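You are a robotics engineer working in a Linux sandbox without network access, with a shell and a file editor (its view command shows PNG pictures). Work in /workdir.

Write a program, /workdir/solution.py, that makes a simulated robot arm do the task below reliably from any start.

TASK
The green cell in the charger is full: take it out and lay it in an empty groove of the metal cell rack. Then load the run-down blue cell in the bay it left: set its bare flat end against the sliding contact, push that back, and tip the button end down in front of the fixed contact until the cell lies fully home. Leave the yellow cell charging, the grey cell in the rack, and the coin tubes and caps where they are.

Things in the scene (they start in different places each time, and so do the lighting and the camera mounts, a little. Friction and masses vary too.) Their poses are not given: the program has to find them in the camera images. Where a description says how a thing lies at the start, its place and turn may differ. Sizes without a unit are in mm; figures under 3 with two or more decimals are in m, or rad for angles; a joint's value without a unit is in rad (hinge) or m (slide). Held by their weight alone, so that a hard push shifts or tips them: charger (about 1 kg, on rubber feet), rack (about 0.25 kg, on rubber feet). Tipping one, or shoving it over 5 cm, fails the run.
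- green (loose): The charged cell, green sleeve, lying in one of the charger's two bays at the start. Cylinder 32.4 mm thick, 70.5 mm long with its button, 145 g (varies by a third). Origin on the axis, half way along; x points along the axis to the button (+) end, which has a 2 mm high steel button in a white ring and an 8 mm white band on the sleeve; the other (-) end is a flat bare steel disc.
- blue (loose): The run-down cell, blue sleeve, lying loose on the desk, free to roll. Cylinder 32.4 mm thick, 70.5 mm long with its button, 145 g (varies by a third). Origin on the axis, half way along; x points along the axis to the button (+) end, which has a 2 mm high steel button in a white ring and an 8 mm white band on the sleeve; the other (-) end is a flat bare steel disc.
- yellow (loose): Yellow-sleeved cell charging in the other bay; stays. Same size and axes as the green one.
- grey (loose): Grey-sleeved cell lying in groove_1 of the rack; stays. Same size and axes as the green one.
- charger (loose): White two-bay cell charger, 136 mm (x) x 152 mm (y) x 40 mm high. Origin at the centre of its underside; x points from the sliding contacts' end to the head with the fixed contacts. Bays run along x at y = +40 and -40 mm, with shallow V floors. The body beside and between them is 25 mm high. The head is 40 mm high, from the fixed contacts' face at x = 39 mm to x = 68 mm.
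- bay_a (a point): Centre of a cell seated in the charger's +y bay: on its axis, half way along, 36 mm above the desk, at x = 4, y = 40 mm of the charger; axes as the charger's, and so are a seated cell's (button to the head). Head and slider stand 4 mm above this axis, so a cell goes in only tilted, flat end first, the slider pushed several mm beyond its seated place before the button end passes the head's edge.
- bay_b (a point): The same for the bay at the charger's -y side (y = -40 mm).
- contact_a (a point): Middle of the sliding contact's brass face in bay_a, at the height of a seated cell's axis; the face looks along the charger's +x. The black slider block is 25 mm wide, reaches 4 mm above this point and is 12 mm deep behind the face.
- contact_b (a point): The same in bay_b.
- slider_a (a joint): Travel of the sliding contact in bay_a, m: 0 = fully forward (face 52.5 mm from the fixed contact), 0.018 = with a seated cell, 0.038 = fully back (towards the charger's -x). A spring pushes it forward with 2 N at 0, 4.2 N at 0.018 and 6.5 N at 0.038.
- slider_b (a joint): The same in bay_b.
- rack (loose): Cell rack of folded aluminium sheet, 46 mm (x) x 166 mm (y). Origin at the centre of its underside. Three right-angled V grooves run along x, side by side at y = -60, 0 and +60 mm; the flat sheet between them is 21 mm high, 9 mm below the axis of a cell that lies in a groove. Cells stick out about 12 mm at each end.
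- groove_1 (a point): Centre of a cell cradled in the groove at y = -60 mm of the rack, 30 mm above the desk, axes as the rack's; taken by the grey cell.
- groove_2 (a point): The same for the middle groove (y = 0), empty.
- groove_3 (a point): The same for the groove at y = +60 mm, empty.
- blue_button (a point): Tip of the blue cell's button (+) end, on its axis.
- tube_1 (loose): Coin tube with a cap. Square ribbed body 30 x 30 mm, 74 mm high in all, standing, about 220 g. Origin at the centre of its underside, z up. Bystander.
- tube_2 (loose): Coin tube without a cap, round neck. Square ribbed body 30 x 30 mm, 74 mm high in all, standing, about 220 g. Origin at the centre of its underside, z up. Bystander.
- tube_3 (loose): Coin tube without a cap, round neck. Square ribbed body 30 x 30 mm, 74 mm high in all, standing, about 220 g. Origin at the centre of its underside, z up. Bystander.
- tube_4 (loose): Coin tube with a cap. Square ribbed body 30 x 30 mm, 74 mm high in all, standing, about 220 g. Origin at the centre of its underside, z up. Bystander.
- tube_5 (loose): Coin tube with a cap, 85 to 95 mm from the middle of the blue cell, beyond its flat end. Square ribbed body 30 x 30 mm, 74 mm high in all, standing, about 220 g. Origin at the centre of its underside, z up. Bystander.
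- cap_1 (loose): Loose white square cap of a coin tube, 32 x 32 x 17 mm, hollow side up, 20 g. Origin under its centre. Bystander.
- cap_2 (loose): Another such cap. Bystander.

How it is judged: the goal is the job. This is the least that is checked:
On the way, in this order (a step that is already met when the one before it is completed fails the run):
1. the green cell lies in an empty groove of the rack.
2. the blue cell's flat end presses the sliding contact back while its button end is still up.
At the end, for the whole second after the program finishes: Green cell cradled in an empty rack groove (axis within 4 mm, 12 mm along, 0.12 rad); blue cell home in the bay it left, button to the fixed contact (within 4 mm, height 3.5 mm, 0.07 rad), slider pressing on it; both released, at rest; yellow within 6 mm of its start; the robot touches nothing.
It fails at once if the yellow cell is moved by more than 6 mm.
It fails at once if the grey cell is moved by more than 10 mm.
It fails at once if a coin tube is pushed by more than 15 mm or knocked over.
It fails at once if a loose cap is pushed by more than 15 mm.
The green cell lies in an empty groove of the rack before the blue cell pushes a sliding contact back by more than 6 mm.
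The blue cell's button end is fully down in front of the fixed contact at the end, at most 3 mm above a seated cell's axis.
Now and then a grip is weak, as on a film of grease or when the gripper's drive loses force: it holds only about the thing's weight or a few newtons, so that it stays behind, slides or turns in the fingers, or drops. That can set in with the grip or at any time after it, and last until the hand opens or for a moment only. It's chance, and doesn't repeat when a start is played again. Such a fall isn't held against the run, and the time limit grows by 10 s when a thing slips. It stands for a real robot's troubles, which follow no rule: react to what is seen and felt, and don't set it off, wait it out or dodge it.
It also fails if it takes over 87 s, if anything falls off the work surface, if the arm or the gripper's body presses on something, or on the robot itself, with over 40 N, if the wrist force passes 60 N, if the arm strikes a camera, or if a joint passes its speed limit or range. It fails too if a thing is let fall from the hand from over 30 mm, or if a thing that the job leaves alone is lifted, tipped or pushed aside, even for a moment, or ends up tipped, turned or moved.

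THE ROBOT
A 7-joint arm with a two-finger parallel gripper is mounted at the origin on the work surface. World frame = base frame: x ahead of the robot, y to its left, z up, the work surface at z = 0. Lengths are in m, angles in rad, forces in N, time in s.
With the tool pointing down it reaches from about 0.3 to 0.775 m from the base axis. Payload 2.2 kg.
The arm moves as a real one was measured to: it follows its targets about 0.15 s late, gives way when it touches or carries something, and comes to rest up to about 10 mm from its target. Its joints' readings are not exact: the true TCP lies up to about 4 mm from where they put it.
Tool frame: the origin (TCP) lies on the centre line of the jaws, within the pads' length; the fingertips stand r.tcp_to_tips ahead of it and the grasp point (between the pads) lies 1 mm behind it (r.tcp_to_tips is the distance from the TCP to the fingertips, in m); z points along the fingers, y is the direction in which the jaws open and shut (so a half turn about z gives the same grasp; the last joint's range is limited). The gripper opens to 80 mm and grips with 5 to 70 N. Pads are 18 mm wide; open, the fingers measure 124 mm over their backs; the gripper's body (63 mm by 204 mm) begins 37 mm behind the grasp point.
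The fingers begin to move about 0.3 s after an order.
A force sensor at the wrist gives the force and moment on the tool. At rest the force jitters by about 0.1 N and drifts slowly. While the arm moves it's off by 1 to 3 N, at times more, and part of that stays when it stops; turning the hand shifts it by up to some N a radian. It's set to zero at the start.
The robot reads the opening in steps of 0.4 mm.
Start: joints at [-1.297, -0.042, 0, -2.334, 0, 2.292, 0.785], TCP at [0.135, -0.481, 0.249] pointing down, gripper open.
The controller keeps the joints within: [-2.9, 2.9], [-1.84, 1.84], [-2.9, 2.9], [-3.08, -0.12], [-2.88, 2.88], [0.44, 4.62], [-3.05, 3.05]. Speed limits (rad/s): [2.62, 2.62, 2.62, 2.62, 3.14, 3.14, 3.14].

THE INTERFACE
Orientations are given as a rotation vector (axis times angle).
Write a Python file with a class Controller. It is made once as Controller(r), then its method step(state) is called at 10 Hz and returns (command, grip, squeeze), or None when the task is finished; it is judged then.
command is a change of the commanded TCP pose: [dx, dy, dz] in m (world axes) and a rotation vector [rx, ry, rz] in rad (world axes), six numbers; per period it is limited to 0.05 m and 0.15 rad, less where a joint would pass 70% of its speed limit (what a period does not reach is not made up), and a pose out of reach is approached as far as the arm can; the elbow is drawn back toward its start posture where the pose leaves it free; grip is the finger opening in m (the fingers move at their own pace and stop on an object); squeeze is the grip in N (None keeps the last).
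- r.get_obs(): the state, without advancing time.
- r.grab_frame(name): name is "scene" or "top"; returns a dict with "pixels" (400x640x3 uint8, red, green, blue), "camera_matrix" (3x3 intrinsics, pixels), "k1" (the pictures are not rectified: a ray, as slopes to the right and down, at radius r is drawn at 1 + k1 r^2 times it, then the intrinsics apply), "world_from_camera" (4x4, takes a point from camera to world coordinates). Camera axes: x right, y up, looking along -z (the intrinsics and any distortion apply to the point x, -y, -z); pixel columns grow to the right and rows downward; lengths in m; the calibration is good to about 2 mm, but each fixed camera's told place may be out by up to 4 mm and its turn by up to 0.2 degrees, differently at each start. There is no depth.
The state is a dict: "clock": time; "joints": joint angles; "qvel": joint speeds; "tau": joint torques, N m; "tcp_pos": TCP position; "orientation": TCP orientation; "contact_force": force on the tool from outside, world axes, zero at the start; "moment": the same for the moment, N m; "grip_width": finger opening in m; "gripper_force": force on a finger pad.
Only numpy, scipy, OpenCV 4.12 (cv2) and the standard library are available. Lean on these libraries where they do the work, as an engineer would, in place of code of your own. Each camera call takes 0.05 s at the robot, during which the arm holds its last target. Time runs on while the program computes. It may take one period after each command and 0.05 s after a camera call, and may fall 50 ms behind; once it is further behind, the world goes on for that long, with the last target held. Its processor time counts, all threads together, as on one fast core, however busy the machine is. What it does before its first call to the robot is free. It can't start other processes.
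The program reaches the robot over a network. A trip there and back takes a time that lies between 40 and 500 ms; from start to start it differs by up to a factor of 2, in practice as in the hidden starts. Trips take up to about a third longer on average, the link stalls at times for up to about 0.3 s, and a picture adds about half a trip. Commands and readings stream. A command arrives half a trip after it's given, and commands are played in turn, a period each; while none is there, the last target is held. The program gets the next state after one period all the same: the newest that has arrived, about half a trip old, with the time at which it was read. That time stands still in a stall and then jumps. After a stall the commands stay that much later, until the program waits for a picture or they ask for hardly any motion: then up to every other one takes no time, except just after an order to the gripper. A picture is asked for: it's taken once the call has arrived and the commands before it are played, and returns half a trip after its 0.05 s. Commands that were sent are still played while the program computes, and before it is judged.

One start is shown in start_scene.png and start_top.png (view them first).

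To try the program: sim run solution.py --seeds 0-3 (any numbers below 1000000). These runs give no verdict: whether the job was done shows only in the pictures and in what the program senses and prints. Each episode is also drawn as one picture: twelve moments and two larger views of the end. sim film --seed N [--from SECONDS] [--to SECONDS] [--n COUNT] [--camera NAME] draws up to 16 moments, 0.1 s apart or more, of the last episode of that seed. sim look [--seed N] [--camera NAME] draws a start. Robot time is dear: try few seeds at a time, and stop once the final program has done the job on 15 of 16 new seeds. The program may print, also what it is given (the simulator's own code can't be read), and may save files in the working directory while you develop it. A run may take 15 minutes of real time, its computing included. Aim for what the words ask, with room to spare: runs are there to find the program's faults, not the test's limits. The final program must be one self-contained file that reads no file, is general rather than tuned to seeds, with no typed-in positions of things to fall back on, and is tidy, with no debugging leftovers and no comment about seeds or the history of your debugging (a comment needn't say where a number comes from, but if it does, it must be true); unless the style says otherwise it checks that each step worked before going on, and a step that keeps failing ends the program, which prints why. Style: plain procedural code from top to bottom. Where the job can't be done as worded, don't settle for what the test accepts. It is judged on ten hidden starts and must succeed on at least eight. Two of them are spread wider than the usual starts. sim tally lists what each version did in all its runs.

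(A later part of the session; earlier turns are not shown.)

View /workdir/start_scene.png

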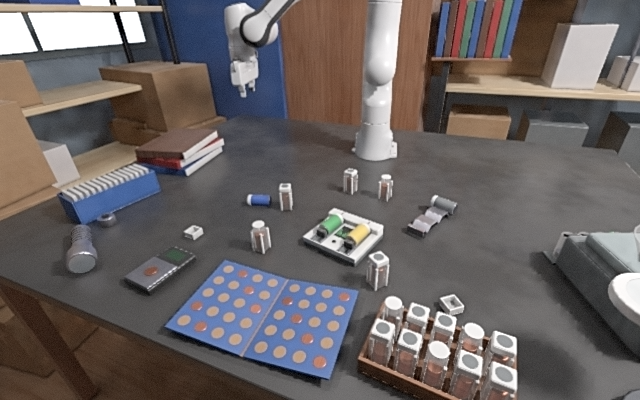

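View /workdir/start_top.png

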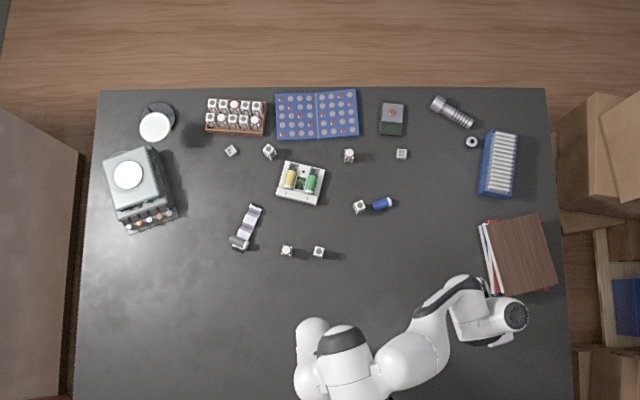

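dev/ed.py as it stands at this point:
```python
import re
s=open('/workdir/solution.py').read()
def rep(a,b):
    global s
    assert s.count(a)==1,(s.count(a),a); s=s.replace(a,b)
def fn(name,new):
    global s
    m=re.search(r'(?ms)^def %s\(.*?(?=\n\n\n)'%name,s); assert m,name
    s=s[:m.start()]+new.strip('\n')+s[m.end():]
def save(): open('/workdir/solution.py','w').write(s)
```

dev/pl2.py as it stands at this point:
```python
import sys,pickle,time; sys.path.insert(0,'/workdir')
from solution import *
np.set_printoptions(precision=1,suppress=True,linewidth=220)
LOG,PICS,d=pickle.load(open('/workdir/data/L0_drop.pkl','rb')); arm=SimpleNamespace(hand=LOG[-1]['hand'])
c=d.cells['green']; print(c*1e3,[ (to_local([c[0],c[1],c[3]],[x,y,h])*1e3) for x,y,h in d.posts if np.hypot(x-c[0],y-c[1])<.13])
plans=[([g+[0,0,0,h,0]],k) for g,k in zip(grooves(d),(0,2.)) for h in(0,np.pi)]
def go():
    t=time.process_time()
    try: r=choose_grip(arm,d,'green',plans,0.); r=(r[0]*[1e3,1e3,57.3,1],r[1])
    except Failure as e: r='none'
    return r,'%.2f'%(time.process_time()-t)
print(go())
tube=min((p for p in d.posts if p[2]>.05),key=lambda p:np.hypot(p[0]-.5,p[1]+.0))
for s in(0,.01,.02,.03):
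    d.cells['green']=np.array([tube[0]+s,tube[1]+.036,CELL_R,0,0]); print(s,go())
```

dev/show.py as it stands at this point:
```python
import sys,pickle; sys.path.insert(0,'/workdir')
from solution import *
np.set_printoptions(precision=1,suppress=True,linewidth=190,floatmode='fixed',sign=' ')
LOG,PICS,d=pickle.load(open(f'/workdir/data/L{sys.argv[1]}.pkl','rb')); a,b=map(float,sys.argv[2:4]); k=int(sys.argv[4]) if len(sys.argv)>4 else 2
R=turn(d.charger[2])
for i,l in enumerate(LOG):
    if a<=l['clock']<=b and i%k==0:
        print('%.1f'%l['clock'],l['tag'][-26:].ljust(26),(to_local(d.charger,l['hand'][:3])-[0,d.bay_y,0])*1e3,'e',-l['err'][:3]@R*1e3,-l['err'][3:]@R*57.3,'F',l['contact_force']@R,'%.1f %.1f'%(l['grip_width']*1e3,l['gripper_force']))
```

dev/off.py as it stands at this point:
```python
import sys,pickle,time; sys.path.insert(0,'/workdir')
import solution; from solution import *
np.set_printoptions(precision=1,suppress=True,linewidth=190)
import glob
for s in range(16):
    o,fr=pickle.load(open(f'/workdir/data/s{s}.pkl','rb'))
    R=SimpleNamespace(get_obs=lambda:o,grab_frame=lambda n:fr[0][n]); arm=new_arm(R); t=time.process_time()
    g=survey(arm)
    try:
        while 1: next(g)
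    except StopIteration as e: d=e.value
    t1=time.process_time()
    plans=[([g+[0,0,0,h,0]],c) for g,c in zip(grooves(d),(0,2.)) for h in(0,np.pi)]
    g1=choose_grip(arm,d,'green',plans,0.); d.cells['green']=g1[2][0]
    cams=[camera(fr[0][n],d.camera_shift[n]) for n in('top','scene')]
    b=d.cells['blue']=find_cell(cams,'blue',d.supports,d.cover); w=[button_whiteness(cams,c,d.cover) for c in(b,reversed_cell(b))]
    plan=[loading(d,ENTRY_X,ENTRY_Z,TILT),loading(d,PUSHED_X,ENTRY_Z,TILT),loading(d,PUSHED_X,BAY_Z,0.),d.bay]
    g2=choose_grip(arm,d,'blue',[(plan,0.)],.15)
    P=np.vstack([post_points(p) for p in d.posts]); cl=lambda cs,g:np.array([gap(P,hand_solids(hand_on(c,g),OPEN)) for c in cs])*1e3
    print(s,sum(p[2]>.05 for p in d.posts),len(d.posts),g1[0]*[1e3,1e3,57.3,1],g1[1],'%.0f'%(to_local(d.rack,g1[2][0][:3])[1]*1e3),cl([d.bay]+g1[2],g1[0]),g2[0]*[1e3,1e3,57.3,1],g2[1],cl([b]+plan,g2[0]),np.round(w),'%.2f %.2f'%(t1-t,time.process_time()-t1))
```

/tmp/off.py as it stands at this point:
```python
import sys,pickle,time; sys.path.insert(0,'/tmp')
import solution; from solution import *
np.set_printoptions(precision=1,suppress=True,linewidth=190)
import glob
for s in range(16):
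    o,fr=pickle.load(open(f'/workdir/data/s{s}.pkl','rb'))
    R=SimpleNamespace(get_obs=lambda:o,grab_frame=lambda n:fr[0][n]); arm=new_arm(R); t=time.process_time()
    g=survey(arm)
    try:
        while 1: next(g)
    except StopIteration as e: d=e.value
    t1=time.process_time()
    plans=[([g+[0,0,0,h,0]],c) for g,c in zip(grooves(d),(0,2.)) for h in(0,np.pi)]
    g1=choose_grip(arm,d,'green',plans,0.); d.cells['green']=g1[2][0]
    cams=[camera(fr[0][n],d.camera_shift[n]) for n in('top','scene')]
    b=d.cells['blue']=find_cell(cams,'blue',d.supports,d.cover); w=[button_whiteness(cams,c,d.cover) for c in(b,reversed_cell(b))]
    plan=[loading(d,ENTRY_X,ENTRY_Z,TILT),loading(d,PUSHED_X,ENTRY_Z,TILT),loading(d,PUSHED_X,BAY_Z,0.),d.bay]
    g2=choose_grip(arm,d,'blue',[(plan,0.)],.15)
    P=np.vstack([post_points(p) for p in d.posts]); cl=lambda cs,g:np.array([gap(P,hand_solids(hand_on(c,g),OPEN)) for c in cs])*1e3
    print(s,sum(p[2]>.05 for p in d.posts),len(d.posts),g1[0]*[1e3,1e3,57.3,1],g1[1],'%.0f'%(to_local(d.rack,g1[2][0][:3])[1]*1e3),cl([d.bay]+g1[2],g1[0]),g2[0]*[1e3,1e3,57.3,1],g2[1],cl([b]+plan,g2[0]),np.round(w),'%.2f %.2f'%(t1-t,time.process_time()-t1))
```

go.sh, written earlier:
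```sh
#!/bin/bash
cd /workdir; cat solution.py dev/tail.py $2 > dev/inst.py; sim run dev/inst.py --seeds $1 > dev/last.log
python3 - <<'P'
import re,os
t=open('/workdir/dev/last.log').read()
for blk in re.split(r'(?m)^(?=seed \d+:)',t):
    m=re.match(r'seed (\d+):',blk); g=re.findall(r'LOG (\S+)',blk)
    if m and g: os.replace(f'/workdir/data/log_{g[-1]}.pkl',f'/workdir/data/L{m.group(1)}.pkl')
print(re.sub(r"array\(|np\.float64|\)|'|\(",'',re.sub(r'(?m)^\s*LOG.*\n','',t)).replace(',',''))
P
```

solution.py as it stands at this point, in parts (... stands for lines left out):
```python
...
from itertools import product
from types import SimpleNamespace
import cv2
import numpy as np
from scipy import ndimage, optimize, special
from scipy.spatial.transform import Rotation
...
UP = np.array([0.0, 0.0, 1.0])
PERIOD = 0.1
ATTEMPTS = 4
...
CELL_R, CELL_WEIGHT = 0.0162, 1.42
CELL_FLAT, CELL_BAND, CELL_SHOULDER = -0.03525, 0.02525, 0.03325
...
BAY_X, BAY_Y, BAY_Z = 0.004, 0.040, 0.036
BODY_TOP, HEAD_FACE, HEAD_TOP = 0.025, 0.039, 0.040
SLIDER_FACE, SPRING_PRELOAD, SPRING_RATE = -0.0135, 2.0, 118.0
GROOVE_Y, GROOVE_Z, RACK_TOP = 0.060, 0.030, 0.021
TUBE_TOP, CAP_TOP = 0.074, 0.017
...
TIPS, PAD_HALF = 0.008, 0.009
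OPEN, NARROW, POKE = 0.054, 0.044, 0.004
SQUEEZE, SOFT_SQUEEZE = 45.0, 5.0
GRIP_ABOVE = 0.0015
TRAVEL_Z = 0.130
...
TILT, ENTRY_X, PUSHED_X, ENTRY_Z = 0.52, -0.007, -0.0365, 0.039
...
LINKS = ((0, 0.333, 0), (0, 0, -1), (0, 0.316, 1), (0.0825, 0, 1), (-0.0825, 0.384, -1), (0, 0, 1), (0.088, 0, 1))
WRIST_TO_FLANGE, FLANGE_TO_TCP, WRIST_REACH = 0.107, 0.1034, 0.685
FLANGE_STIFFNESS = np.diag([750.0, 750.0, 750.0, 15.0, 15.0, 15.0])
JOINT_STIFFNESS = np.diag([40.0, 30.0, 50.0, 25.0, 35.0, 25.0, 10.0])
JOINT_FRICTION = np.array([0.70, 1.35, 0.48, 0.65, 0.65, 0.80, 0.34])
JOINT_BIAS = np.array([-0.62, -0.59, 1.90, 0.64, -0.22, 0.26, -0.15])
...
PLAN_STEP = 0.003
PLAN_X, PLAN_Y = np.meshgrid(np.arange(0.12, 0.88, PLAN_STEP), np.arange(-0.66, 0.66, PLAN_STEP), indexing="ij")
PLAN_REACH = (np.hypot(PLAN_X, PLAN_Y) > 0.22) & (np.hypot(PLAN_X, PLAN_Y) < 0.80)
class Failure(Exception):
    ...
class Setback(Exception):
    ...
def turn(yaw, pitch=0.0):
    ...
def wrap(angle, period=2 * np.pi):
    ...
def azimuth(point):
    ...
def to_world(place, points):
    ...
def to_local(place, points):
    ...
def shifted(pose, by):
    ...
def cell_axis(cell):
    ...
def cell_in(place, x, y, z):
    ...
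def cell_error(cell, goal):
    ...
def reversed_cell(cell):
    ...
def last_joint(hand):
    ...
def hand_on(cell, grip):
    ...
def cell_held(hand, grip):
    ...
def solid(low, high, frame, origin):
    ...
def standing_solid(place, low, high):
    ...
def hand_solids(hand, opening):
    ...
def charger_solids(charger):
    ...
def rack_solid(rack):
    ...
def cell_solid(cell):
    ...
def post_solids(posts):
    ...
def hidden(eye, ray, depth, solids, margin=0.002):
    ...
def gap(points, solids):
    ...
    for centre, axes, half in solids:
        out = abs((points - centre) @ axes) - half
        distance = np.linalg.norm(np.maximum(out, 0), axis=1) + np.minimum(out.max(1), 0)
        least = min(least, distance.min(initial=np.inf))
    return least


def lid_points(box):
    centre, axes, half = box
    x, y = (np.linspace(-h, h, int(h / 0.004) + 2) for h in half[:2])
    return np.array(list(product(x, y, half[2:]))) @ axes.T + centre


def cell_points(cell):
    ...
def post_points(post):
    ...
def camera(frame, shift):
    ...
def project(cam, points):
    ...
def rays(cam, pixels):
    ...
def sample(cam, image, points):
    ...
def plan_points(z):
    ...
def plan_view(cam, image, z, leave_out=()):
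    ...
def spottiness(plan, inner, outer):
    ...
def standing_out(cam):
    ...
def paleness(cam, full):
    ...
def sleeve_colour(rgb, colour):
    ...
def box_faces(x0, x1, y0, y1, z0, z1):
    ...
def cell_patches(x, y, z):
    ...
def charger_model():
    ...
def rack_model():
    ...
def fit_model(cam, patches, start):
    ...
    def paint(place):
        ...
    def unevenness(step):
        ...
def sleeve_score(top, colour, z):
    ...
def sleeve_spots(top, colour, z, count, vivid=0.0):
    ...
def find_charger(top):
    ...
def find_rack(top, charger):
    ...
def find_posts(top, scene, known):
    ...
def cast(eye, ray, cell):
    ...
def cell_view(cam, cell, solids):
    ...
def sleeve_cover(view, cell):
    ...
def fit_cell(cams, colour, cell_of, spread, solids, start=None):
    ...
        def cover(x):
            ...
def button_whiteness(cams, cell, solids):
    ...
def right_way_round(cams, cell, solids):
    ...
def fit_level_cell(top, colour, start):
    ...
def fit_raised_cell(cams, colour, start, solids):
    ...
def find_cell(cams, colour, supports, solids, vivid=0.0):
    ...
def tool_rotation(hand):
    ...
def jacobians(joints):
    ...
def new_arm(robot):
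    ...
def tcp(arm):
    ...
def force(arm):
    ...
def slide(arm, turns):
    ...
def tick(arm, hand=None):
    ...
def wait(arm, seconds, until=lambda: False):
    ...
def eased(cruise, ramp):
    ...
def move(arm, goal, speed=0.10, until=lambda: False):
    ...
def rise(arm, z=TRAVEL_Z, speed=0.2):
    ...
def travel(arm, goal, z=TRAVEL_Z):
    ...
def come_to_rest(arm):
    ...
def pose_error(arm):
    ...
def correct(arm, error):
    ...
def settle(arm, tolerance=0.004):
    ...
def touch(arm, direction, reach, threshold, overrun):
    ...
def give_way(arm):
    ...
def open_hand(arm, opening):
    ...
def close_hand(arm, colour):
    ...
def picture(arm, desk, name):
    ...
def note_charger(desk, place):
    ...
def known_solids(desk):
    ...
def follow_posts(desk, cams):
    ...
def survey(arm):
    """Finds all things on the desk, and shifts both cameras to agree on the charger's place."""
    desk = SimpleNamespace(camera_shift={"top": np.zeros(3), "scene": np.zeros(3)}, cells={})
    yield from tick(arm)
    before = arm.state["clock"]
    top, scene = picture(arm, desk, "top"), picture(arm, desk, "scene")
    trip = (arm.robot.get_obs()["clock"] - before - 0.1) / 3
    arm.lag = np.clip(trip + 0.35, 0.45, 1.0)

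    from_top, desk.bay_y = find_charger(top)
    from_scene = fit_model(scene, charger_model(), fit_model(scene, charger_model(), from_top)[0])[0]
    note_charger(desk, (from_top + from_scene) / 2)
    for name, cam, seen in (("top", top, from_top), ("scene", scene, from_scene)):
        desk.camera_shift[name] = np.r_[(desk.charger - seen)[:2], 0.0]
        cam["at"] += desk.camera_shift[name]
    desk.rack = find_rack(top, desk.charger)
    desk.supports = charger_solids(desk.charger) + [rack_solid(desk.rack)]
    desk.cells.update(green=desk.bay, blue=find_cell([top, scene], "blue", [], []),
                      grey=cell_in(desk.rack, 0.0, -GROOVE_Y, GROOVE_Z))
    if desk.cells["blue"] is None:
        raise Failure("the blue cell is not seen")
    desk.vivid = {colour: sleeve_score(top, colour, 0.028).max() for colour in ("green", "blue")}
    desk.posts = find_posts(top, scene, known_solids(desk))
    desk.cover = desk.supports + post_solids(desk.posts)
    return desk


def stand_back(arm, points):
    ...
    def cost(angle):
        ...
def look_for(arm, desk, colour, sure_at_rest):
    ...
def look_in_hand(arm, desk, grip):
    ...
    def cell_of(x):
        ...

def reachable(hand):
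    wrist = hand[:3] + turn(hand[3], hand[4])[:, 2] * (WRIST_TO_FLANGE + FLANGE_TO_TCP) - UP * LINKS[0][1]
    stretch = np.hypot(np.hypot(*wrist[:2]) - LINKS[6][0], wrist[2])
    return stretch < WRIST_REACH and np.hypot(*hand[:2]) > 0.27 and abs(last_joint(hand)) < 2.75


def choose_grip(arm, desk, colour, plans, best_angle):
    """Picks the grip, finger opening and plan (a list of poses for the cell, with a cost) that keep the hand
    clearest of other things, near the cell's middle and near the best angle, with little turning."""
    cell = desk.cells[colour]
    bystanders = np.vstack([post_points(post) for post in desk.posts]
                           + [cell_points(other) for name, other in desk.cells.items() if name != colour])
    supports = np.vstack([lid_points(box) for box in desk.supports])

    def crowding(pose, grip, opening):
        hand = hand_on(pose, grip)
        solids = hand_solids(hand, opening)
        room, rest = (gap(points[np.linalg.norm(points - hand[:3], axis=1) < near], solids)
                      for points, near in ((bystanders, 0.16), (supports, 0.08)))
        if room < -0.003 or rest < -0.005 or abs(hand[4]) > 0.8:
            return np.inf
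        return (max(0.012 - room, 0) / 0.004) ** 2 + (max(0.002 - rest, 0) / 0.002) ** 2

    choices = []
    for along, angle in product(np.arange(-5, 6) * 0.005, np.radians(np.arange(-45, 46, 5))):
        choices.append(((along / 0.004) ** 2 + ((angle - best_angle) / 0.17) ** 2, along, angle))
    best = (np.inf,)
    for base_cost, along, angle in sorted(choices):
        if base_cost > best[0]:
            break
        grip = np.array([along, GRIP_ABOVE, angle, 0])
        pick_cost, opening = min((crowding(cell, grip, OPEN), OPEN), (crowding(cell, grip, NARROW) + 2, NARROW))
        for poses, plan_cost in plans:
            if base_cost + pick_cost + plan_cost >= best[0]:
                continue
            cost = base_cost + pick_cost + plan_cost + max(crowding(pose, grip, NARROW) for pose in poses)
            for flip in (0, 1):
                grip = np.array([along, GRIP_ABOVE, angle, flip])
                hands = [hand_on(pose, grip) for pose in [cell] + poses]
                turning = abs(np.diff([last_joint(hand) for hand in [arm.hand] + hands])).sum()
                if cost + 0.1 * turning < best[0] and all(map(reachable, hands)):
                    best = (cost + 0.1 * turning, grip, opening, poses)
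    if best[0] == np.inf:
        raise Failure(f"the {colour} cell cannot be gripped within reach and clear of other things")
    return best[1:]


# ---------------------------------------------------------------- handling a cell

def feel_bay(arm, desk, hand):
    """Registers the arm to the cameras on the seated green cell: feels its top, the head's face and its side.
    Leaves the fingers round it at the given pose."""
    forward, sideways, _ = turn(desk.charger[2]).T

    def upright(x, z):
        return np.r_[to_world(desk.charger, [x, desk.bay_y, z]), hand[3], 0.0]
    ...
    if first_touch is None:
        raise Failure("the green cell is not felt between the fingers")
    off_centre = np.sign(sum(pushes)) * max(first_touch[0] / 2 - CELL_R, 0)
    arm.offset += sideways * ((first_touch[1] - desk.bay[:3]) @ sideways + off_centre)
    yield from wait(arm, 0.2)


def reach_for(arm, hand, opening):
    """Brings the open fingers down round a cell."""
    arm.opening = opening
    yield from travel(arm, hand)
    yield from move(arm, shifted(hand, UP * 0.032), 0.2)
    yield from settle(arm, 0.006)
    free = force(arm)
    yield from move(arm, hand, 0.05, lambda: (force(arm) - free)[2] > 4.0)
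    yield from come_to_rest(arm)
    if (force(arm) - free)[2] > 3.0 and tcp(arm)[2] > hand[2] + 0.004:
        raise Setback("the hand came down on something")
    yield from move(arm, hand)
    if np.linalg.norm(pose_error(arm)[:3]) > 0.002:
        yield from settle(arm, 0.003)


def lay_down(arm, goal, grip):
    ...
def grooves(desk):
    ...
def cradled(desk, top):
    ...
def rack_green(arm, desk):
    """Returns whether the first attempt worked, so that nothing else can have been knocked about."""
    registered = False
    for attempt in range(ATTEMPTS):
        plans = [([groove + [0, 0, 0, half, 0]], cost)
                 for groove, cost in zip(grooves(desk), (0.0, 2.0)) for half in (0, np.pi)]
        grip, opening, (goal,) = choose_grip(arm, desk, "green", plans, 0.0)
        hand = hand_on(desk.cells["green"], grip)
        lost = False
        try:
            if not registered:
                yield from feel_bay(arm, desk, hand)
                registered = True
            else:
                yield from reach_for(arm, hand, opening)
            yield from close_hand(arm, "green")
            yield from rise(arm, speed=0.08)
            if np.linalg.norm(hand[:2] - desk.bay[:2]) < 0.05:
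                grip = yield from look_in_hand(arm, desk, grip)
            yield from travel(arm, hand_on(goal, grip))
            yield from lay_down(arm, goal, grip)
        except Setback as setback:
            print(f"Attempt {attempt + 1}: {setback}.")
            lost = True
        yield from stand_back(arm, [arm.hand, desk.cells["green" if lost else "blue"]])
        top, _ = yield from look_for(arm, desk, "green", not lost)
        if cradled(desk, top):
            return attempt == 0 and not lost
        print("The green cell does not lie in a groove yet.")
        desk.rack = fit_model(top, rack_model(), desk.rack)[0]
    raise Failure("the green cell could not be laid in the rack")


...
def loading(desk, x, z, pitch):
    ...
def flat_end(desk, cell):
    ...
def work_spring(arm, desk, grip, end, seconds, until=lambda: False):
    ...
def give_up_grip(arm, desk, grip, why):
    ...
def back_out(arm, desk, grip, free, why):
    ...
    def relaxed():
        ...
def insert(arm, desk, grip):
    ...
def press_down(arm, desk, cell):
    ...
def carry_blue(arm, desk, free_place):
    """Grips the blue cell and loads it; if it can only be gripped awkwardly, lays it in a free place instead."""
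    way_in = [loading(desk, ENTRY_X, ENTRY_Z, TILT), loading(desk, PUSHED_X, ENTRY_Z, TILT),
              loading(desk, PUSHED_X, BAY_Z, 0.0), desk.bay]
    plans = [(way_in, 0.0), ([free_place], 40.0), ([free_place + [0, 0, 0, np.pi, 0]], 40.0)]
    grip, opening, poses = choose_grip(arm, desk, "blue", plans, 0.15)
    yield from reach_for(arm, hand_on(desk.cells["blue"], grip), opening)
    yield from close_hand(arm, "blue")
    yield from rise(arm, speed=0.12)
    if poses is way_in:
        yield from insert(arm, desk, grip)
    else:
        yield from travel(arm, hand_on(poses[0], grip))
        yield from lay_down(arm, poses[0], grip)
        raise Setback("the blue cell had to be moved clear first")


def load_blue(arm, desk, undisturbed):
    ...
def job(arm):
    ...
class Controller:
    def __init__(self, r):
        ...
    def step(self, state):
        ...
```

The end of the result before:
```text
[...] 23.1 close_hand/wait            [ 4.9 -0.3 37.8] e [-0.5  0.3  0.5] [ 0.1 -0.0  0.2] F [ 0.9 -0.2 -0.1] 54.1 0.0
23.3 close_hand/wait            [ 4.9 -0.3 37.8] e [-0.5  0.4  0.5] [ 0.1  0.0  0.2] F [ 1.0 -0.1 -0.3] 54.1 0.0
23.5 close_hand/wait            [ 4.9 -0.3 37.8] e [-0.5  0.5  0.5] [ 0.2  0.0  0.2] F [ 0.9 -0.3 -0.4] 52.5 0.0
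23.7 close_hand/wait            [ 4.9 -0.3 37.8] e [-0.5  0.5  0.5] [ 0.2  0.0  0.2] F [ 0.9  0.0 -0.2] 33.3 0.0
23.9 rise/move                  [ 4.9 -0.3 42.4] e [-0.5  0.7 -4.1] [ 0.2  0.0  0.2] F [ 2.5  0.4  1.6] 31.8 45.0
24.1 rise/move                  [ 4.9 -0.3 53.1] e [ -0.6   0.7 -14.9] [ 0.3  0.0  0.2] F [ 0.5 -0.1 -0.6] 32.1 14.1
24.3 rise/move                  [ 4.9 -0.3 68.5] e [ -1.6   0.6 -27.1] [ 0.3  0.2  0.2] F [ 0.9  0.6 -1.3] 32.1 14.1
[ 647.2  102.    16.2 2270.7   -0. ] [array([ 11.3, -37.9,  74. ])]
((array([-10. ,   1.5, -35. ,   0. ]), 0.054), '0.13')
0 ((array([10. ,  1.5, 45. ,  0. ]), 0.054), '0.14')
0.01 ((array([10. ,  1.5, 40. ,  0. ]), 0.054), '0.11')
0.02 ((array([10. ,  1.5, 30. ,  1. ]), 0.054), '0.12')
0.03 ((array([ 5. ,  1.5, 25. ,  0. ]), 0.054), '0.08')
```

```bash
cd /workdir; python3 - <<'E'
import sys,re; sys.path.insert(0,'/workdir/dev')
import ed; from ed import *
fn('post_points','''
def post_points(post):
    """Points on the top and sides of a tube or cap, whichever way it is turned."""
    rings = [(0.008, 0.0)] + [(0.021, -down) for down in np.arange(0.0, post[2], 0.011)]
    return np.array([(r * np.cos(a), r * np.sin(a), z) for r, z in rings
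                     for a in np.linspace(0, 2 * np.pi, 16, endpoint=False)]) + post
''')
save()
E
python3 dev/pl2.py; (cat dev/inj.py; echo "CASES={586:('green','travel/move',3,6,.036),465:('blue','insert/travel/move',7,6,.036),503:('blue','insert/travel/move',3,6,.036),596:('green','travel/move',7,6,.036)}") > dev/inj1.py; dev/go.sh 0,3,15,12 dev/inj1.py
```

```text
[ 647.2  102.    16.2 2270.7   -0. ] [array([ 11.3, -37.9,  74. ])]
((array([-10. ,   1.5, -35. ,   0. ]), 0.044), '0.17')
0 ((array([15. ,  1.5, 40. ,  0. ]), 0.054), '0.24')
0.01 ((array([10. ,  1.5, 35. ,  0. ]), 0.054), '0.20')
0.02 ((array([10. ,  1.5, 25. ,  1. ]), 0.054), '0.14')
0.03 ((array([ 5. ,  1.5, 25. ,  0. ]), 0.054), '0.10')
seed 0: ran 45.37 s 1.65 s of it while the program computed
  peaks forces smoothed over 0.04 s; joint_speed as a share of its limit: {wrist_N: 28.93 joint_speed: 0.65}
  printed:
      0.0 survey lag 0.49 chg [ 585.7  -63.7 -202.4] rack [399.6 435.2 286.9] blue [ 527.4 -275.3   16.2   36.     0. ] tubes 7 12
      0.0 choose_grip [0.  1.5 0.  1. ] 0.054
     11.7 feel_bay offset [-2.6 -1.4  1.8]
     14.1   inhand green [-4.4 -0.6  1.7 -0.4] 0.93
     14.8 INJECT travel/move
    Attempt 1: the green cell slipped out of the fingers.
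     18.3 look_for green [340.1  79.1 -13.8 -38.    0. ]
     18.3 cradled False [340.4  75.2   0.  -38.2   0. ] 0.98
    The green cell does not lie in a groove yet.
     18.3 choose_grip [15.   1.5 30.   0. ] 0.044
    Attempt 2: the hand did not reach its target.
     26.6 look_for green [335.7  75.6 -13.8 -36.9   0. ]
     26.6 cradled False [336.   71.7   0.  -37.    0. ] 0.98
    The green cell does not lie in a groove yet.
     26.6 choose_grip [10.   1.5 35.   0. ] 0.054
    Attempt 3: the hand did not reach its target.
     35.2 look_for green [335.2  76.4 -13.8 -36.8   0. ]
     35.2 cradled False [335.6  72.6   0.  -37.    0. ] 0.98
    The green cell does not lie in a groove yet.
     35.2 choose_grip [10.   1.5 35.   0. ] 0.054
    Attempt 4: the hand did not reach its target.
     43.4 look_for green [335.7  75.4 -13.8 -37.3   0. ]
     43.4 cradled False [336.   71.5   0.  -37.3   0. ] 0.98
    The green cell does not lie in a groove yet.
    Stopped: the green cell could not be laid in the rack.
seed 3: ran 61.34 s 1.27 s of it while the program computed
  peaks forces smoothed over 0.04 s; joint_speed as a share of its limit: {wrist_N: 15.96 joint_speed: 0.72}
  printed:
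      0.0 survey lag 0.49 chg [465.   72.  183.3] rack [ 382.7 -318.1   70. ] blue [482.7 343.   16.2 106.1   0. ] tubes 7 13
      0.0 choose_grip [0.  1.5 0.  1. ] 0.054
     13.0 feel_bay offset [2.2 0.2 1. ]
     15.5   inhand green [ 6.3  1.3 -3.3  0.3] 0.99
     23.9 look_for green [ 0.5  1.   2.   0.  -1.6]
     23.9 cradled True [-0.5  0.2  0.   0.1  0. ] 0.99
    The green cell lies in the rack.
     23.9 look_for blue [ -37.3 -229.4  -19.8  -77.1    0. ]
     23.9 choose_grip [ 0.   1.5 10.   1. ] 0.054
     34.2 INJECT carry_blue/insert/travel/move
    Attempt 1: the blue cell slipped out of the fingers.
     38.1 look_for blue [ -31.2 -124.1  -19.8  -16.8    0. ]
     38.1 charger moved [ 0.  -0.1  0. ] blue [ -31.3 -124.2  -19.8  -16.9    0. ]
     38.1 choose_grip [ 5.   1.5 25.   1. ] 0.054
     47.5   inhand blue [ 2.8  1.4 -0.5  0.5] 0.97
     53.5   ws along 8.5 e [-0.5  1.1 -0.6]
     59.2 look_for blue [-0.9 -0.4 -0.7 -0.4 -1. ]
     59.2 charger moved [ 1.2  0.3 -1.9] blue [ 1.7  0.  -0.7  1.5 -1. ]
    The blue cell is home.
seed 15: ran 65.08 s 3.03 s of it while the program computed
  peaks forces smoothed over 0.04 s; joint_speed as a share of its limit: {wrist_N: 38.84 joint_speed: 0.7}
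  printed:
      0.0 survey lag 0.48 chg [502.9 -36.3 158.8] rack [ 434.5 -262.1   13.5] blue [481.4 309.   16.2 173.5  -0. ] tubes 7 13
      0.0 choose_grip [0.  1.5 0.  1. ] 0.054
     13.2 feel_bay offset [0.6 4.8 1.4]
     15.8   inhand green [-2.5 -2.8  4.3 -1. ] 0.99
     15.8   inhand green [ 10.6  -2.6 -46.8  -0.3] 0.97
     23.6 look_for green [-0.3 -1.3 -0.8 -0.2 -1.1]
     23.6 cradled True [-0.8 -0.7  0.  -1.7  0. ] 0.99
    The green cell lies in the rack.
     23.6 look_for blue [ 140.6 -274.1  -19.8   14.7   -0. ]
     23.6 choose_grip [ 0.   1.5 10.   1. ] 0.054
     32.0 INJECT carry_blue/insert/travel/move
    Attempt 1: the blue cell slipped out of the fingers.
     36.1 look_for blue [ 62.2 -54.1 -19.5  14.    1.9]
     36.1 charger moved [-0.9  0.4  0.4] blue [ 60.4 -54.5 -19.5  13.5   1.9]
     36.1 choose_grip [10.   1.5 25.   1. ] 0.044
    Attempt 2: the hand came down on something.
     45.3 look_for blue [ 60.  -54.5 -19.3  12.8   1.1]
     45.3 charger moved [ 0.1 -0.2 -0.2] blue [ 60.5 -54.6 -19.3  13.    1.1]
     45.3 choose_grip [10.   1.5 20.   1. ] 0.044
    Attempt 3: the hand came down on something.
     54.9 look_for blue [ 60.6 -54.6 -19.3  12.9   1.4]
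     54.9 charger moved [ 0.1 -0.1 -0.1] blue [ 60.9 -54.5 -19.3  13.    1.4]
     54.9 choose_grip [10.   1.5 20.   1. ] 0.044
    Attempt 4: the hand came down on something.
     63.0 look_for blue [ 61.3 -54.4 -19.5  13.7   2. ]
     63.0 charger moved [ 0.9  0.  -0. ] blue [ 62.1 -54.  -19.5  13.7   2. ]
    Stopped: the blue cell could not be seated in the bay.
seed 12: ran 65.65 s 1.87 s of it while the program computed
  peaks forces smoothed over 0.04 s; joint_speed as a share of its limit: {wrist_N: 14.33 joint_speed: 0.51}
  printed:
      0.0 survey lag 0.47 chg [596.2  58.  164.5] rack [ 383.9 -305.4  273.2] blue [471.9 456.6  16.2  36.4   0. ] tubes 7 13
      0.0 choose_grip [0.  1.5 0.  1. ] 0.054
     13.6 feel_bay offset [3.8 5.9 1.9]
     16.1   inhand green [-2.8 -0.8  0.7 -0.4] 0.99
     16.1   inhand green [ 11.2  -3.4 -53.7  -0. ] 0.97
     17.1 INJECT travel/move
    Attempt 1: the green cell slipped out of the fingers.
     21.1 look_for green [-49.6  18.9 -13.2  46.1   3.4]
     21.1 cradled False [-51.3  17.6   0.   45.3   0. ] 0.98
    The green cell does not lie in a groove yet.
     21.1 choose_grip [5.  1.5 0.  1. ] 0.054
     38.1 look_for green [-1.6  0.1  2.1 -2.7  3.3]
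     38.1 cradled True [ 0.6  0.6  0.  -2.6  0. ] 0.99
    The green cell lies in the rack.
     39.9 look_for blue [ 222.2 -310.9  -19.8   52.5    0. ]
     39.9 choose_grip [ 0.   1.5 10.   0. ] 0.054
     51.7   inhand blue [-5.9 -1.3  0.5  0.5] 0.98
     51.7   inhand blue [ 11.8  -5.6 -53.7  -0.1] 0.98
     57.5   ws along -4.6 e [-1.8  1.4  2.6]
     63.6 look_for blue [-0.7 -1.2  1.9  2.4 -2.4]
     63.6 charger moved [-0.2 -0.   0.4] blue [-1.2 -1.3  1.9  2.  -2.4]
    The blue cell is home.
seed 0 drawn picture: /workdir/pics/film_41_0.png
seed 3 drawn picture: /workdir/pics/film_41_3.png
seed 12 drawn picture: /workdir/pics/film_41_12.png
seed 15 drawn picture: /workdir/pics/film_41_15.png
4 run
```

```bash
cd /workdir; python3 dev/show.py 0 20.5 24 4; python3 dev/show.py 15 38.5 43 3; python3 - <<'E'
import sys,pickle; sys.path.insert(0,'/workdir')
from solution import *
np.set_printoptions(precision=1,suppress=True)
rows=[]
for s,col,t in((0,'green',18),(15,'blue',36),(12,'green',21)):
    LOG,PICS,d=pickle.load(open(f'/workdir/data/L{s}.pkl','rb')); i=next(k for k,p in enumerate(PICS) if p[0]>=t and p[1]=='top')
    cams=[dict(p[2],rgb=p[2]['rgb'].astype(np.float32)) for p in PICS[i:i+2]]; c=find_cell(cams,col,d.supports,d.cover); row=[]
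    print(s,[to_local([c[0],c[1],c[3]],p)*1e3 for p in d.posts if np.hypot(*(c[:2]-p[:2]))<.15])
    for k in cams:
        u=np.round(project(k,c[:3])).astype(int);H=40;z=6
        im=cv2.resize(k['rgb'][u[1]-H:u[1]+H,u[0]-H:u[0]+H,::-1].astype(np.uint8),None,fx=z,fy=z,interpolation=cv2.INTER_CUBIC)
        for p in d.posts:
            for q in post_points(p)[16:32]: cv2.circle(im,tuple(((project(k,q)-u+H+.5)*z).astype(int)),1,(0,0,255))
        row.append(im)
    rows.append(np.vstack(row))
cv2.imwrite('/workdir/pics/Z.png',np.hstack(rows))
E
sim film --seed 0 --from 21.5 --to 23 --n 2;  sim film --seed 15 --from 41 --to 42 --n 2
```

View /workdir/pics/Z.png

```text
20.8 reach_for/move             [  39.3 -270.4   81.8] e [  0.1   1.0  41.5] [-1.9  0.7 -0.7] F [ 0.6  3.8  0.2] 43.8 0.0
21.2 reach_for/move             [  39.3 -270.4   49.7] e [  1.5   6.4  32.2] [-0.2  0.4  0.0] F [-0.7  3.9  1.3] 43.8 0.0
21.6 r/settle/come_to_rest/wait [  39.3 -270.4   49.7] e [-2.9  2.6 29.3] [ 0.6  1.8  0.1] F [  4.2   3.1  25.5] 43.8 10.9
22.0 r/settle/come_to_rest/wait [  39.3 -270.4   49.7] e [-2.9  2.5 29.1] [ 0.9  2.1 -0.5] F [  4.2   3.4  25.5] 43.8 10.7
22.4 ch_for/settle/come_to_rest [  39.3 -270.4   49.7] e [-2.7  2.4 29.0] [ 0.9  2.3 -0.9] F [  4.4   3.0  25.5] 43.8 10.7
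22.8 r/settle/come_to_rest/wait [  39.3 -270.4   49.7] e [-2.8  2.4 29.0] [ 0.9  2.3 -1.0] F [  4.3   3.5  25.5] 43.8 10.7
23.2 tand_back/travel/rise/move [  39.3 -270.4   59.3] e [-2.8  2.3 19.4] [ 0.9  2.3 -1.0] F [  4.4   3.4  25.6] 43.8 10.7
23.6 tand_back/travel/rise/move [  39.3 -270.4  110.7] e [ -3.3   2.7 -30.6] [ 0.7  1.5 -0.1] F [  1.8   3.7  13.1] 43.8 5.3
24.0 stand_back/travel/move     [  45.5 -269.5  130.7] e [-11.1   1.5 -20.9] [ 0.5  0.4  0.2] F [-0.9  4.4  1.3] 43.8 0.0
38.5 carry_blue/reach_for/move  [ 75.7 -51.7  55.4] e [ 7.6 -0.5 63.9] [ 0.6 -0.1  0.2] F [-0.3 -1.2  1.3] 43.8 0.0
38.8 r/settle/come_to_rest/wait [ 75.7 -51.7  50.4] e [10.6 -0.5 27.1] [ 0.9  0.3  0.3] F [-1.9  0.4  0.1] 43.8 0.0
39.1 r/settle/come_to_rest/wait [ 75.7 -51.7  50.4] e [ 7.7 -6.2  3.3] [-0.4 -1.3  0.2] F [ 0.8  0.1  0.1] 43.8 0.0
39.4 ch_for/settle/come_to_rest [ 75.7 -51.7  50.4] e [ 6.4 -7.7  5.1] [-1.3 -1.5  0.2] F [ 0.4  0.3  0.1] 43.8 0.0
39.7 r/settle/come_to_rest/wait [ 75.7 -51.7  50.4] e [ 5.2 -8.7  6.2] [-1.5 -1.3  0.5] F [ 0.8  0.4  0.1] 43.8 0.0
40.0 r/settle/come_to_rest/wait [ 75.7 -51.7  50.4] e [ 5.0 -4.6  2.8] [-0.5 -0.6 -0.1] F [ 0.1  0.3 -0.4] 43.8 0.0
40.3 r/settle/come_to_rest/wait [ 75.7 -51.7  50.4] e [ 4.8 -4.4  1.7] [-0.4 -0.4 -0.3] F [ 0.5  0.8 -0.1] 43.8 0.0
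40.6 r/settle/come_to_rest/wait [ 75.7 -51.7  50.4] e [ 2.1 -0.4  1.6] [ 0.0 -0.0 -0.2] F [ 0.9  0.8 -0.5] 43.8 0.0
40.9 carry_blue/reach_for/move  [ 75.7 -51.7  45.8] e [ 1.1  0.6  5.6] [ 0.0 -0.0 -0.0] F [ 0.4  0.1  0.1] 43.8 0.0
41.2 carry_blue/reach_for/move  [ 75.7 -51.7  32.1] e [  1.1   0.3  17.8] [ 0.2  0.2  0.1] F [-0.2  0.3  0.1] 43.8 0.0
41.5 each_for/come_to_rest/wait [ 75.7 -51.7  32.1] e [  2.1   1.0  14.0] [ 0.6  0.6  1.2] F [  5.9   1.9  14.8] 43.8 7.7
41.8 lue/reach_for/come_to_rest [ 75.7 -51.7  32.1] e [  2.1   1.0  13.9] [ 0.4  0.9  1.4] F [  8.2   3.9  17.0] 43.8 9.3
42.1 tand_back/travel/rise/move [ 75.7 -51.7  55.6] e [ 2.0  1.0 -9.5] [ 0.3  1.0  1.1] F [  8.3   4.0  16.8] 43.8 9.2
42.4 tand_back/travel/rise/move [ 75.7 -51.7 106.5] e [  2.2   0.5 -59.2] [ 0.7  0.5  1.2] F [ 1.0  1.7 -0.3] 43.8 0.1
42.7 tand_back/travel/rise/move [ 75.7 -51.7 130.0] e [ -4.0  -7.3 -46.9] [-0.2 -0.5  1.4] F [ 0.5  1.0 -0.9] 43.8 0.0
0 [array([ -8.7, -36.9,  74. ]), array([104.7, -12.6,  17. ])]
15 [array([ 92.7, -30.2,  74. ])]
12 []
picture: /workdir/pics/part_2_0.png
picture: /workdir/pics/part_3_15.png
```

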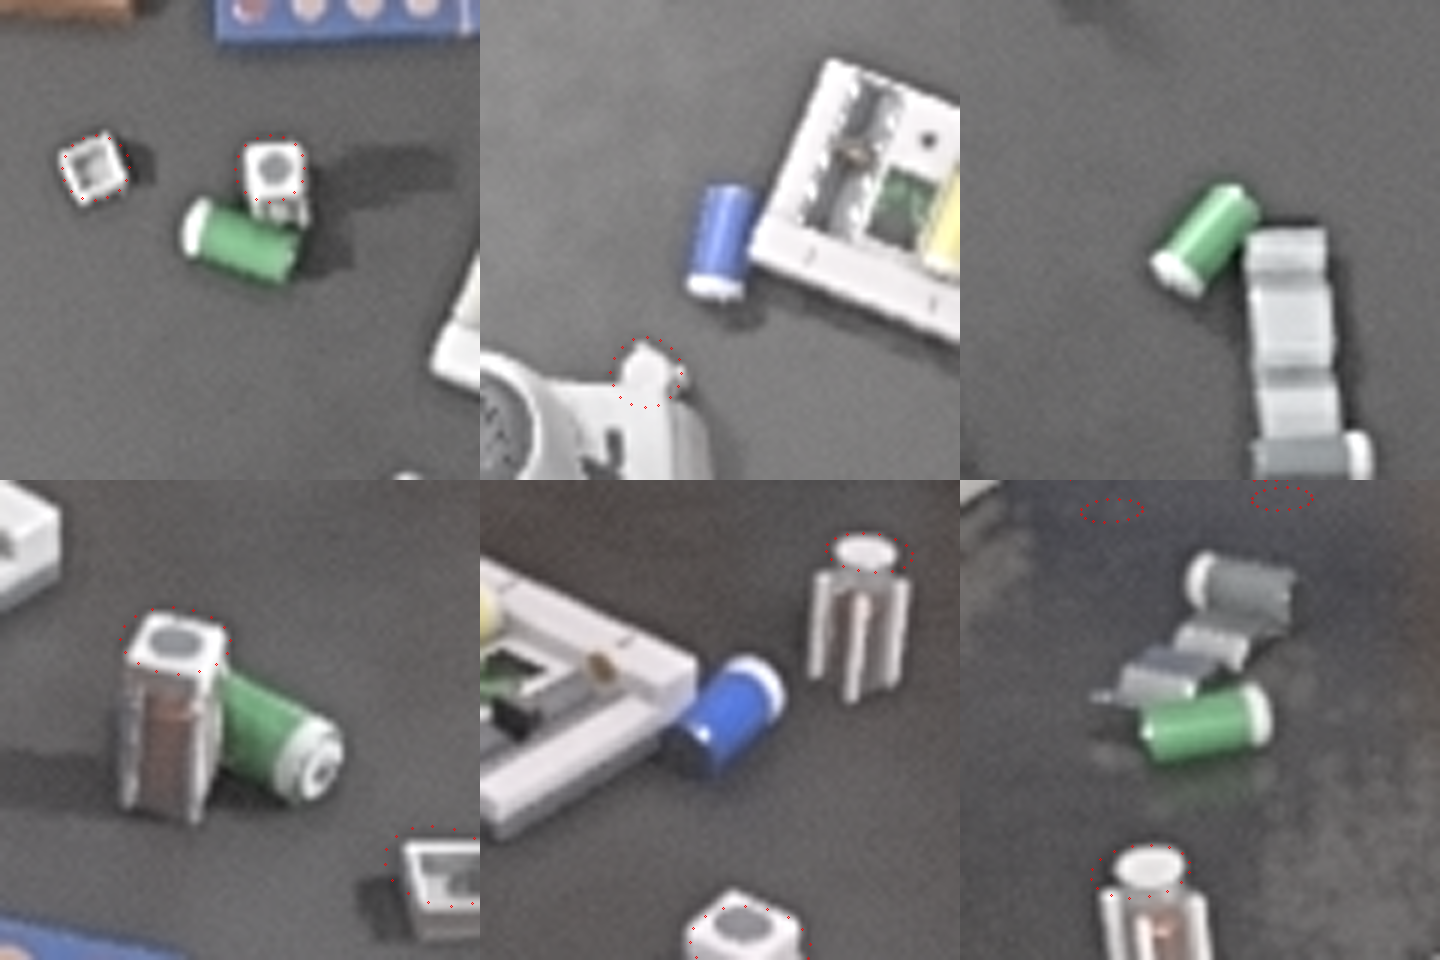

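```bash
cd /workdir; cp data/L0.pkl data/D0.pkl; cp data/L15.pkl data/D15.pkl; cp data/L12.pkl data/D12.pkl; cp data/L3.pkl data/D3.pkl; python3 - <<'E'
import sys,re; sys.path.insert(0,'/workdir/dev')
import ed; from ed import *
fn('lid_points','''
def box_points(box, wider):
    """Points that fill a standing box, widened on its four sides."""
    centre, axes, half = box
    x, y = (np.linspace(-h - wider, h + wider, int(h / 0.004) + 3) for h in half[:2])
    z = np.arange(half[2], -half[2], -0.009)
    return np.stack(np.meshgrid(x, y, z), -1).reshape(-1, 3) @ axes.T + centre
''')
fn('choose_grip','''
def choose_grip(arm, desk, colour, plans, best_angle):
    """Picks the grip, finger opening and plan (a list of poses for the cell, with a cost) that keep the hand
    clear of other things, near the cell's middle and near the best angle, with little turning."""
    cell = desk.cells[colour]
    bystanders = np.vstack([post_points(post) for post in desk.posts]
                           + [cell_points(other) for name, other in desk.cells.items() if name != colour])
    supports = np.vstack([box_points(box, desk.margin) for box in desk.supports])

    def crowding(pose, grip, opening):
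        hand = hand_on(pose, grip)
        if abs(hand[4]) > 0.8:
            return np.inf
        solids = hand_solids(hand, opening)
        room, rest = (gap(points[np.linalg.norm(points - hand[:3], axis=1) < near], solids)
                      for points, near in ((bystanders, 0.16), (supports, 0.07)))
        if room < -0.002 or rest < -desk.margin:
            return np.inf
        return ((max(0.012 - room, 0) / 0.004) ** 2 + (max(desk.margin - room, 0) / 0.001) ** 2
                + (max(0.001 - rest, 0) / 0.001) ** 2)

    choices = []
    for along, angle in product(np.arange(-6, 7) * 0.0045, np.radians(np.arange(-45, 46, 5))):
        choices.append((abs(along) / 0.003 + ((angle - best_angle) / 0.2) ** 2, along, angle))
    best = (np.inf,)
    for base_cost, along, angle in sorted(choices):
        if base_cost > best[0]:
            break
        grip = np.array([along, GRIP_ABOVE, angle, 0])
        pick_cost, opening = min((crowding(cell, grip, OPEN), OPEN), (crowding(cell, grip, NARROW) + 3, NARROW))
        for poses, plan_cost in plans:
            cost = base_cost + pick_cost + plan_cost
            if cost >= best[0]:
                continue
            cost += max(crowding(pose, grip, NARROW) for pose in poses)
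            for flip in (0, 1):
                grip = np.array([along, GRIP_ABOVE, angle, flip])
                hands = [hand_on(pose, grip) for pose in [cell] + poses]
                turning = abs(np.diff([last_joint(hand) for hand in [arm.hand] + hands])).sum()
                if cost + 0.1 * turning < best[0] and all(map(reachable, hands)):
                    best = (cost + 0.1 * turning, grip, opening, poses)
    if best[0] == np.inf:
        raise Failure(f"the {colour} cell cannot be gripped within reach and clear of other things")
    return best[1:]
''')
rep('''"scene": np.zeros(3)}, cells={})''','''"scene": np.zeros(3)}, cells={}, margin=0.005)''')
fn('reach_for','''
def reach_for(arm, desk, hand, opening):
    """Brings the open fingers down round a cell, slowly from above whatever stands close to them."""
    arm.opening = opening
    solids = hand_solids(hand, opening)
    columns = [post_points(post) for post in desk.posts] + [box_points(box, 0.0) for box in desk.supports]
    tops = [points[:, 2].max() for points in columns if gap(points, solids) < 0.015]
    above = max([0.032] + [top + TIPS + 0.012 - hand[2] for top in tops])
    yield from travel(arm, hand)
    yield from move(arm, shifted(hand, UP * above), 0.2)
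    yield from settle(arm, 0.003 if tops else 0.006)
    free = force(arm)
    yield from move(arm, hand, 0.03 if tops else 0.05, lambda: (force(arm) - free)[2] > 3.0)
    yield from come_to_rest(arm)
    if (force(arm) - free)[2] > 3.0 and tcp(arm)[2] > hand[2] + 0.004:
        desk.margin += 0.003
        raise Setback("the hand came down on something")
    yield from move(arm, hand, 0.03)
    if np.linalg.norm(pose_error(arm)[:3]) > 0.002:
        yield from settle(arm, 0.003)
''')
rep("reach_for(arm, hand, opening)\n","reach_for(arm, desk, hand, opening)\n")
rep('''reach_for(arm, hand_on(desk.cells["blue"], grip), opening)''','''reach_for(arm, desk, hand_on(desk.cells["blue"], grip), opening)''')
rep("40.0), ([free_place + [0, 0, 0, np.pi, 0]], 40.0)]","15.0), ([free_place + [0, 0, 0, np.pi, 0]], 15.0)]")
save()
E
cat > dev/pl3.py <<'E'
import sys,pickle,time; sys.path.insert(0,'/workdir')
from solution import *
np.set_printoptions(precision=1,suppress=True,linewidth=220)
for s,col,t in((0,'green',18),(15,'blue',36),(12,'green',21),(3,'blue',38)):
    LOG,PICS,d=pickle.load(open(f'/workdir/data/D{s}.pkl','rb')); i=next(k for k,p in enumerate(PICS) if p[0]>=t and p[1]=='top'); arm=SimpleNamespace(hand=PICS[i][3])
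    get=lambda i:[dict(p[2],rgb=p[2]['rgb'].astype(np.float32)) for p in PICS[i:i+2]]
    fp=find_cell(get(0),'blue',d.supports,d.cover); d.cells['blue']=fp; c=d.cells[col]=find_cell(get(i),col,d.supports,d.cover)
    way=[loading(d,ENTRY_X,ENTRY_Z,TILT),loading(d,PUSHED_X,ENTRY_Z,TILT),loading(d,PUSHED_X,BAY_Z,0.),d.bay]
    plans=[([g+[0,0,0,h,0]],k) for g,k in zip(grooves(d),(0,2.)) for h in(0,np.pi)] if col=='green' else [(way,0),([fp],15.),([fp+[0,0,0,np.pi,0]],15.)]
    for d.margin in(.005,.008):
        t=time.process_time()
        try:
            r=choose_grip(arm,d,col,plans,.15*(col=='blue')); so=hand_solids(hand_on(c,r[0]),r[1])
            print(s,r[0]*[1e3,1e3,57.3,1],r[1],len(r[2]),'gaps %.1f %.1f'%(1e3*gap(np.vstack([post_points(p) for p in d.posts]),so),1e3*gap(np.vstack([box_points(b,0) for b in d.supports]),so)),'%.2fs'%(time.process_time()-t))
        except Failure as e: print(s,'none')
E
python3 dev/pl3.py; OMP_NUM_THREADS=1 python3 dev/off.py | cut -c1-130
```

```text
0 [27.   1.5 30.   0. ] 0.054 1 gaps 4.4 153.9 0.40s
0 [27.   1.5 30.   0. ] 0.044 1 gaps 5.5 153.9 0.42s
15 [22.5  1.5 10.   1. ] 0.044 4 gaps 9.7 2.6 0.61s
15 [27.   1.5  5.   1. ] 0.044 1 gaps 10.5 5.6 0.60s
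12 [18.   1.5  0.   1. ] 0.054 1 gaps 117.0 4.6 0.17s
12 [18.   1.5  0.   1. ] 0.054 1 gaps 117.0 4.6 0.21s
3 [13.5  1.5 25.   1. ] 0.054 4 gaps 11.2 5.6 0.22s
3 [13.5  1.5 25.   1. ] 0.054 4 gaps 11.2 5.6 0.23s
0 7 12 [0.  1.5 0.  1. ] 0.054 60 [ 84.6 224.3] [ 0.   1.5 10.   0. ] 0.054 [38.2 90.  62.3 86.7 91.9] [206.  98.] 1.54 0.26
1 7 13 [0.  1.5 0.  1. ] 0.054 60 [12.1 69.3] [ 0.   1.5 15.   1. ] 0.054 [53.3 24.2 13.3 18.7 23. ] [220.  93.] 1.22 0.17
2 8 13 [0.  1.5 0.  1. ] 0.054 60 [64.4 78.8] [ 0.   1.5 10.   1. ] 0.054 [45.2 67.4 84.5 61.8 56.6] [213.  76.] 1.41 0.25
3 7 13 [0.  1.5 0.  1. ] 0.054 60 [ 46.  110.2] [ 0.   1.5 10.   0. ] 0.054 [35.9 51.4 36.1 47.4 49.4] [237.  59.] 1.48 0.24
4 7 13 [0.  1.5 0.  1. ] 0.054 60 [ 96.2 148.3] [ 0.   1.5 10.   1. ] 0.054 [37.3 96.8 98.5 96.3 96.3] [243.  80.] 1.48 0.25
5 7 11 [0.  1.5 0.  1. ] 0.054 60 [ 70.  143.1] [ 0.   1.5 10.   1. ] 0.054 [36.5 76.3 48.5 72.1 76.6] [202.  63.] 1.49 0.25
6 7 13 [0.  1.5 0.  1. ] 0.054 0 [15.  52.2] [ 0.   1.5 15.   0. ] 0.054 [46.3 28.  12.7 22.2 27.1] [195.  69.] 1.47 0.57
7 7 13 [0.  1.5 0.  1. ] 0.054 60 [ 84.3 105.7] [ 0.   1.5 10.   1. ] 0.054 [37.  89.4 69.2 85.9 90. ] [229.  76.] 1.38 0.22
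8 7 14 [0.  1.5 0.  1. ] 0.054 60 [89.9 99.4] [ 0.   1.5 10.   1. ] 0.054 [ 33.5  90.9 119.2  86.9  81.7] [173.  65.] 1.27 0.24
9 7 13 [0.  1.5 0.  1. ] 0.054 60 [ 81.1 105.5] [ 0.   1.5 10.   1. ] 0.054 [43.2 86.7 58.9 83.2 88.4] [201.  74.] 1.32 0.22
10 7 13 [ 0.   1.5 15.   1. ] 0.054 60 [ 6.3 81.5] [ 0.   1.5 20.   1. ] 0.054 [47.  15.9 15.9  6.7  8.5] [197.  77.] 1.34 0.44
11 7 12 [0.  1.5 0.  1. ] 0.054 60 [113.2  52.6] [ 0.   1.5 10.   1. ] 0.054 [ 24.4 114.6 111.9 113.6 114.3] [213.  82.] 1.31 0.22
12 7 13 [0.  1.5 0.  1. ] 0.054 60 [ 17.2 130.9] [ 0.   1.5 10.   0. ] 0.054 [36.8 25.6  9.9 19.7 24.2] [231.  53.] 1.38 0.25
13 7 13 [0.  1.5 0.  1. ] 0.054 60 [79.4 89.4] [ 0.   1.5 10.   1. ] 0.054 [40.8 85.  61.7 81.3 85.9] [206. 112.] 1.03 0.22
14 7 12 [0.  1.5 0.  1. ] 0.054 60 [117.2  85.6] [ 0.   1.5 10.   1. ] 0.054 [ 46.  120.3  92.9 117.1 111.9] [204.  92.] 1.17 0.18
15 7 13 [0.  1.5 0.  1. ] 0.054 0 [48.9 16. ] [ 0.   1.5 10.   1. ] 0.054 [45.5 56.1 70.1 48.1 46.1] [210. 115.] 1.16 0.47
```

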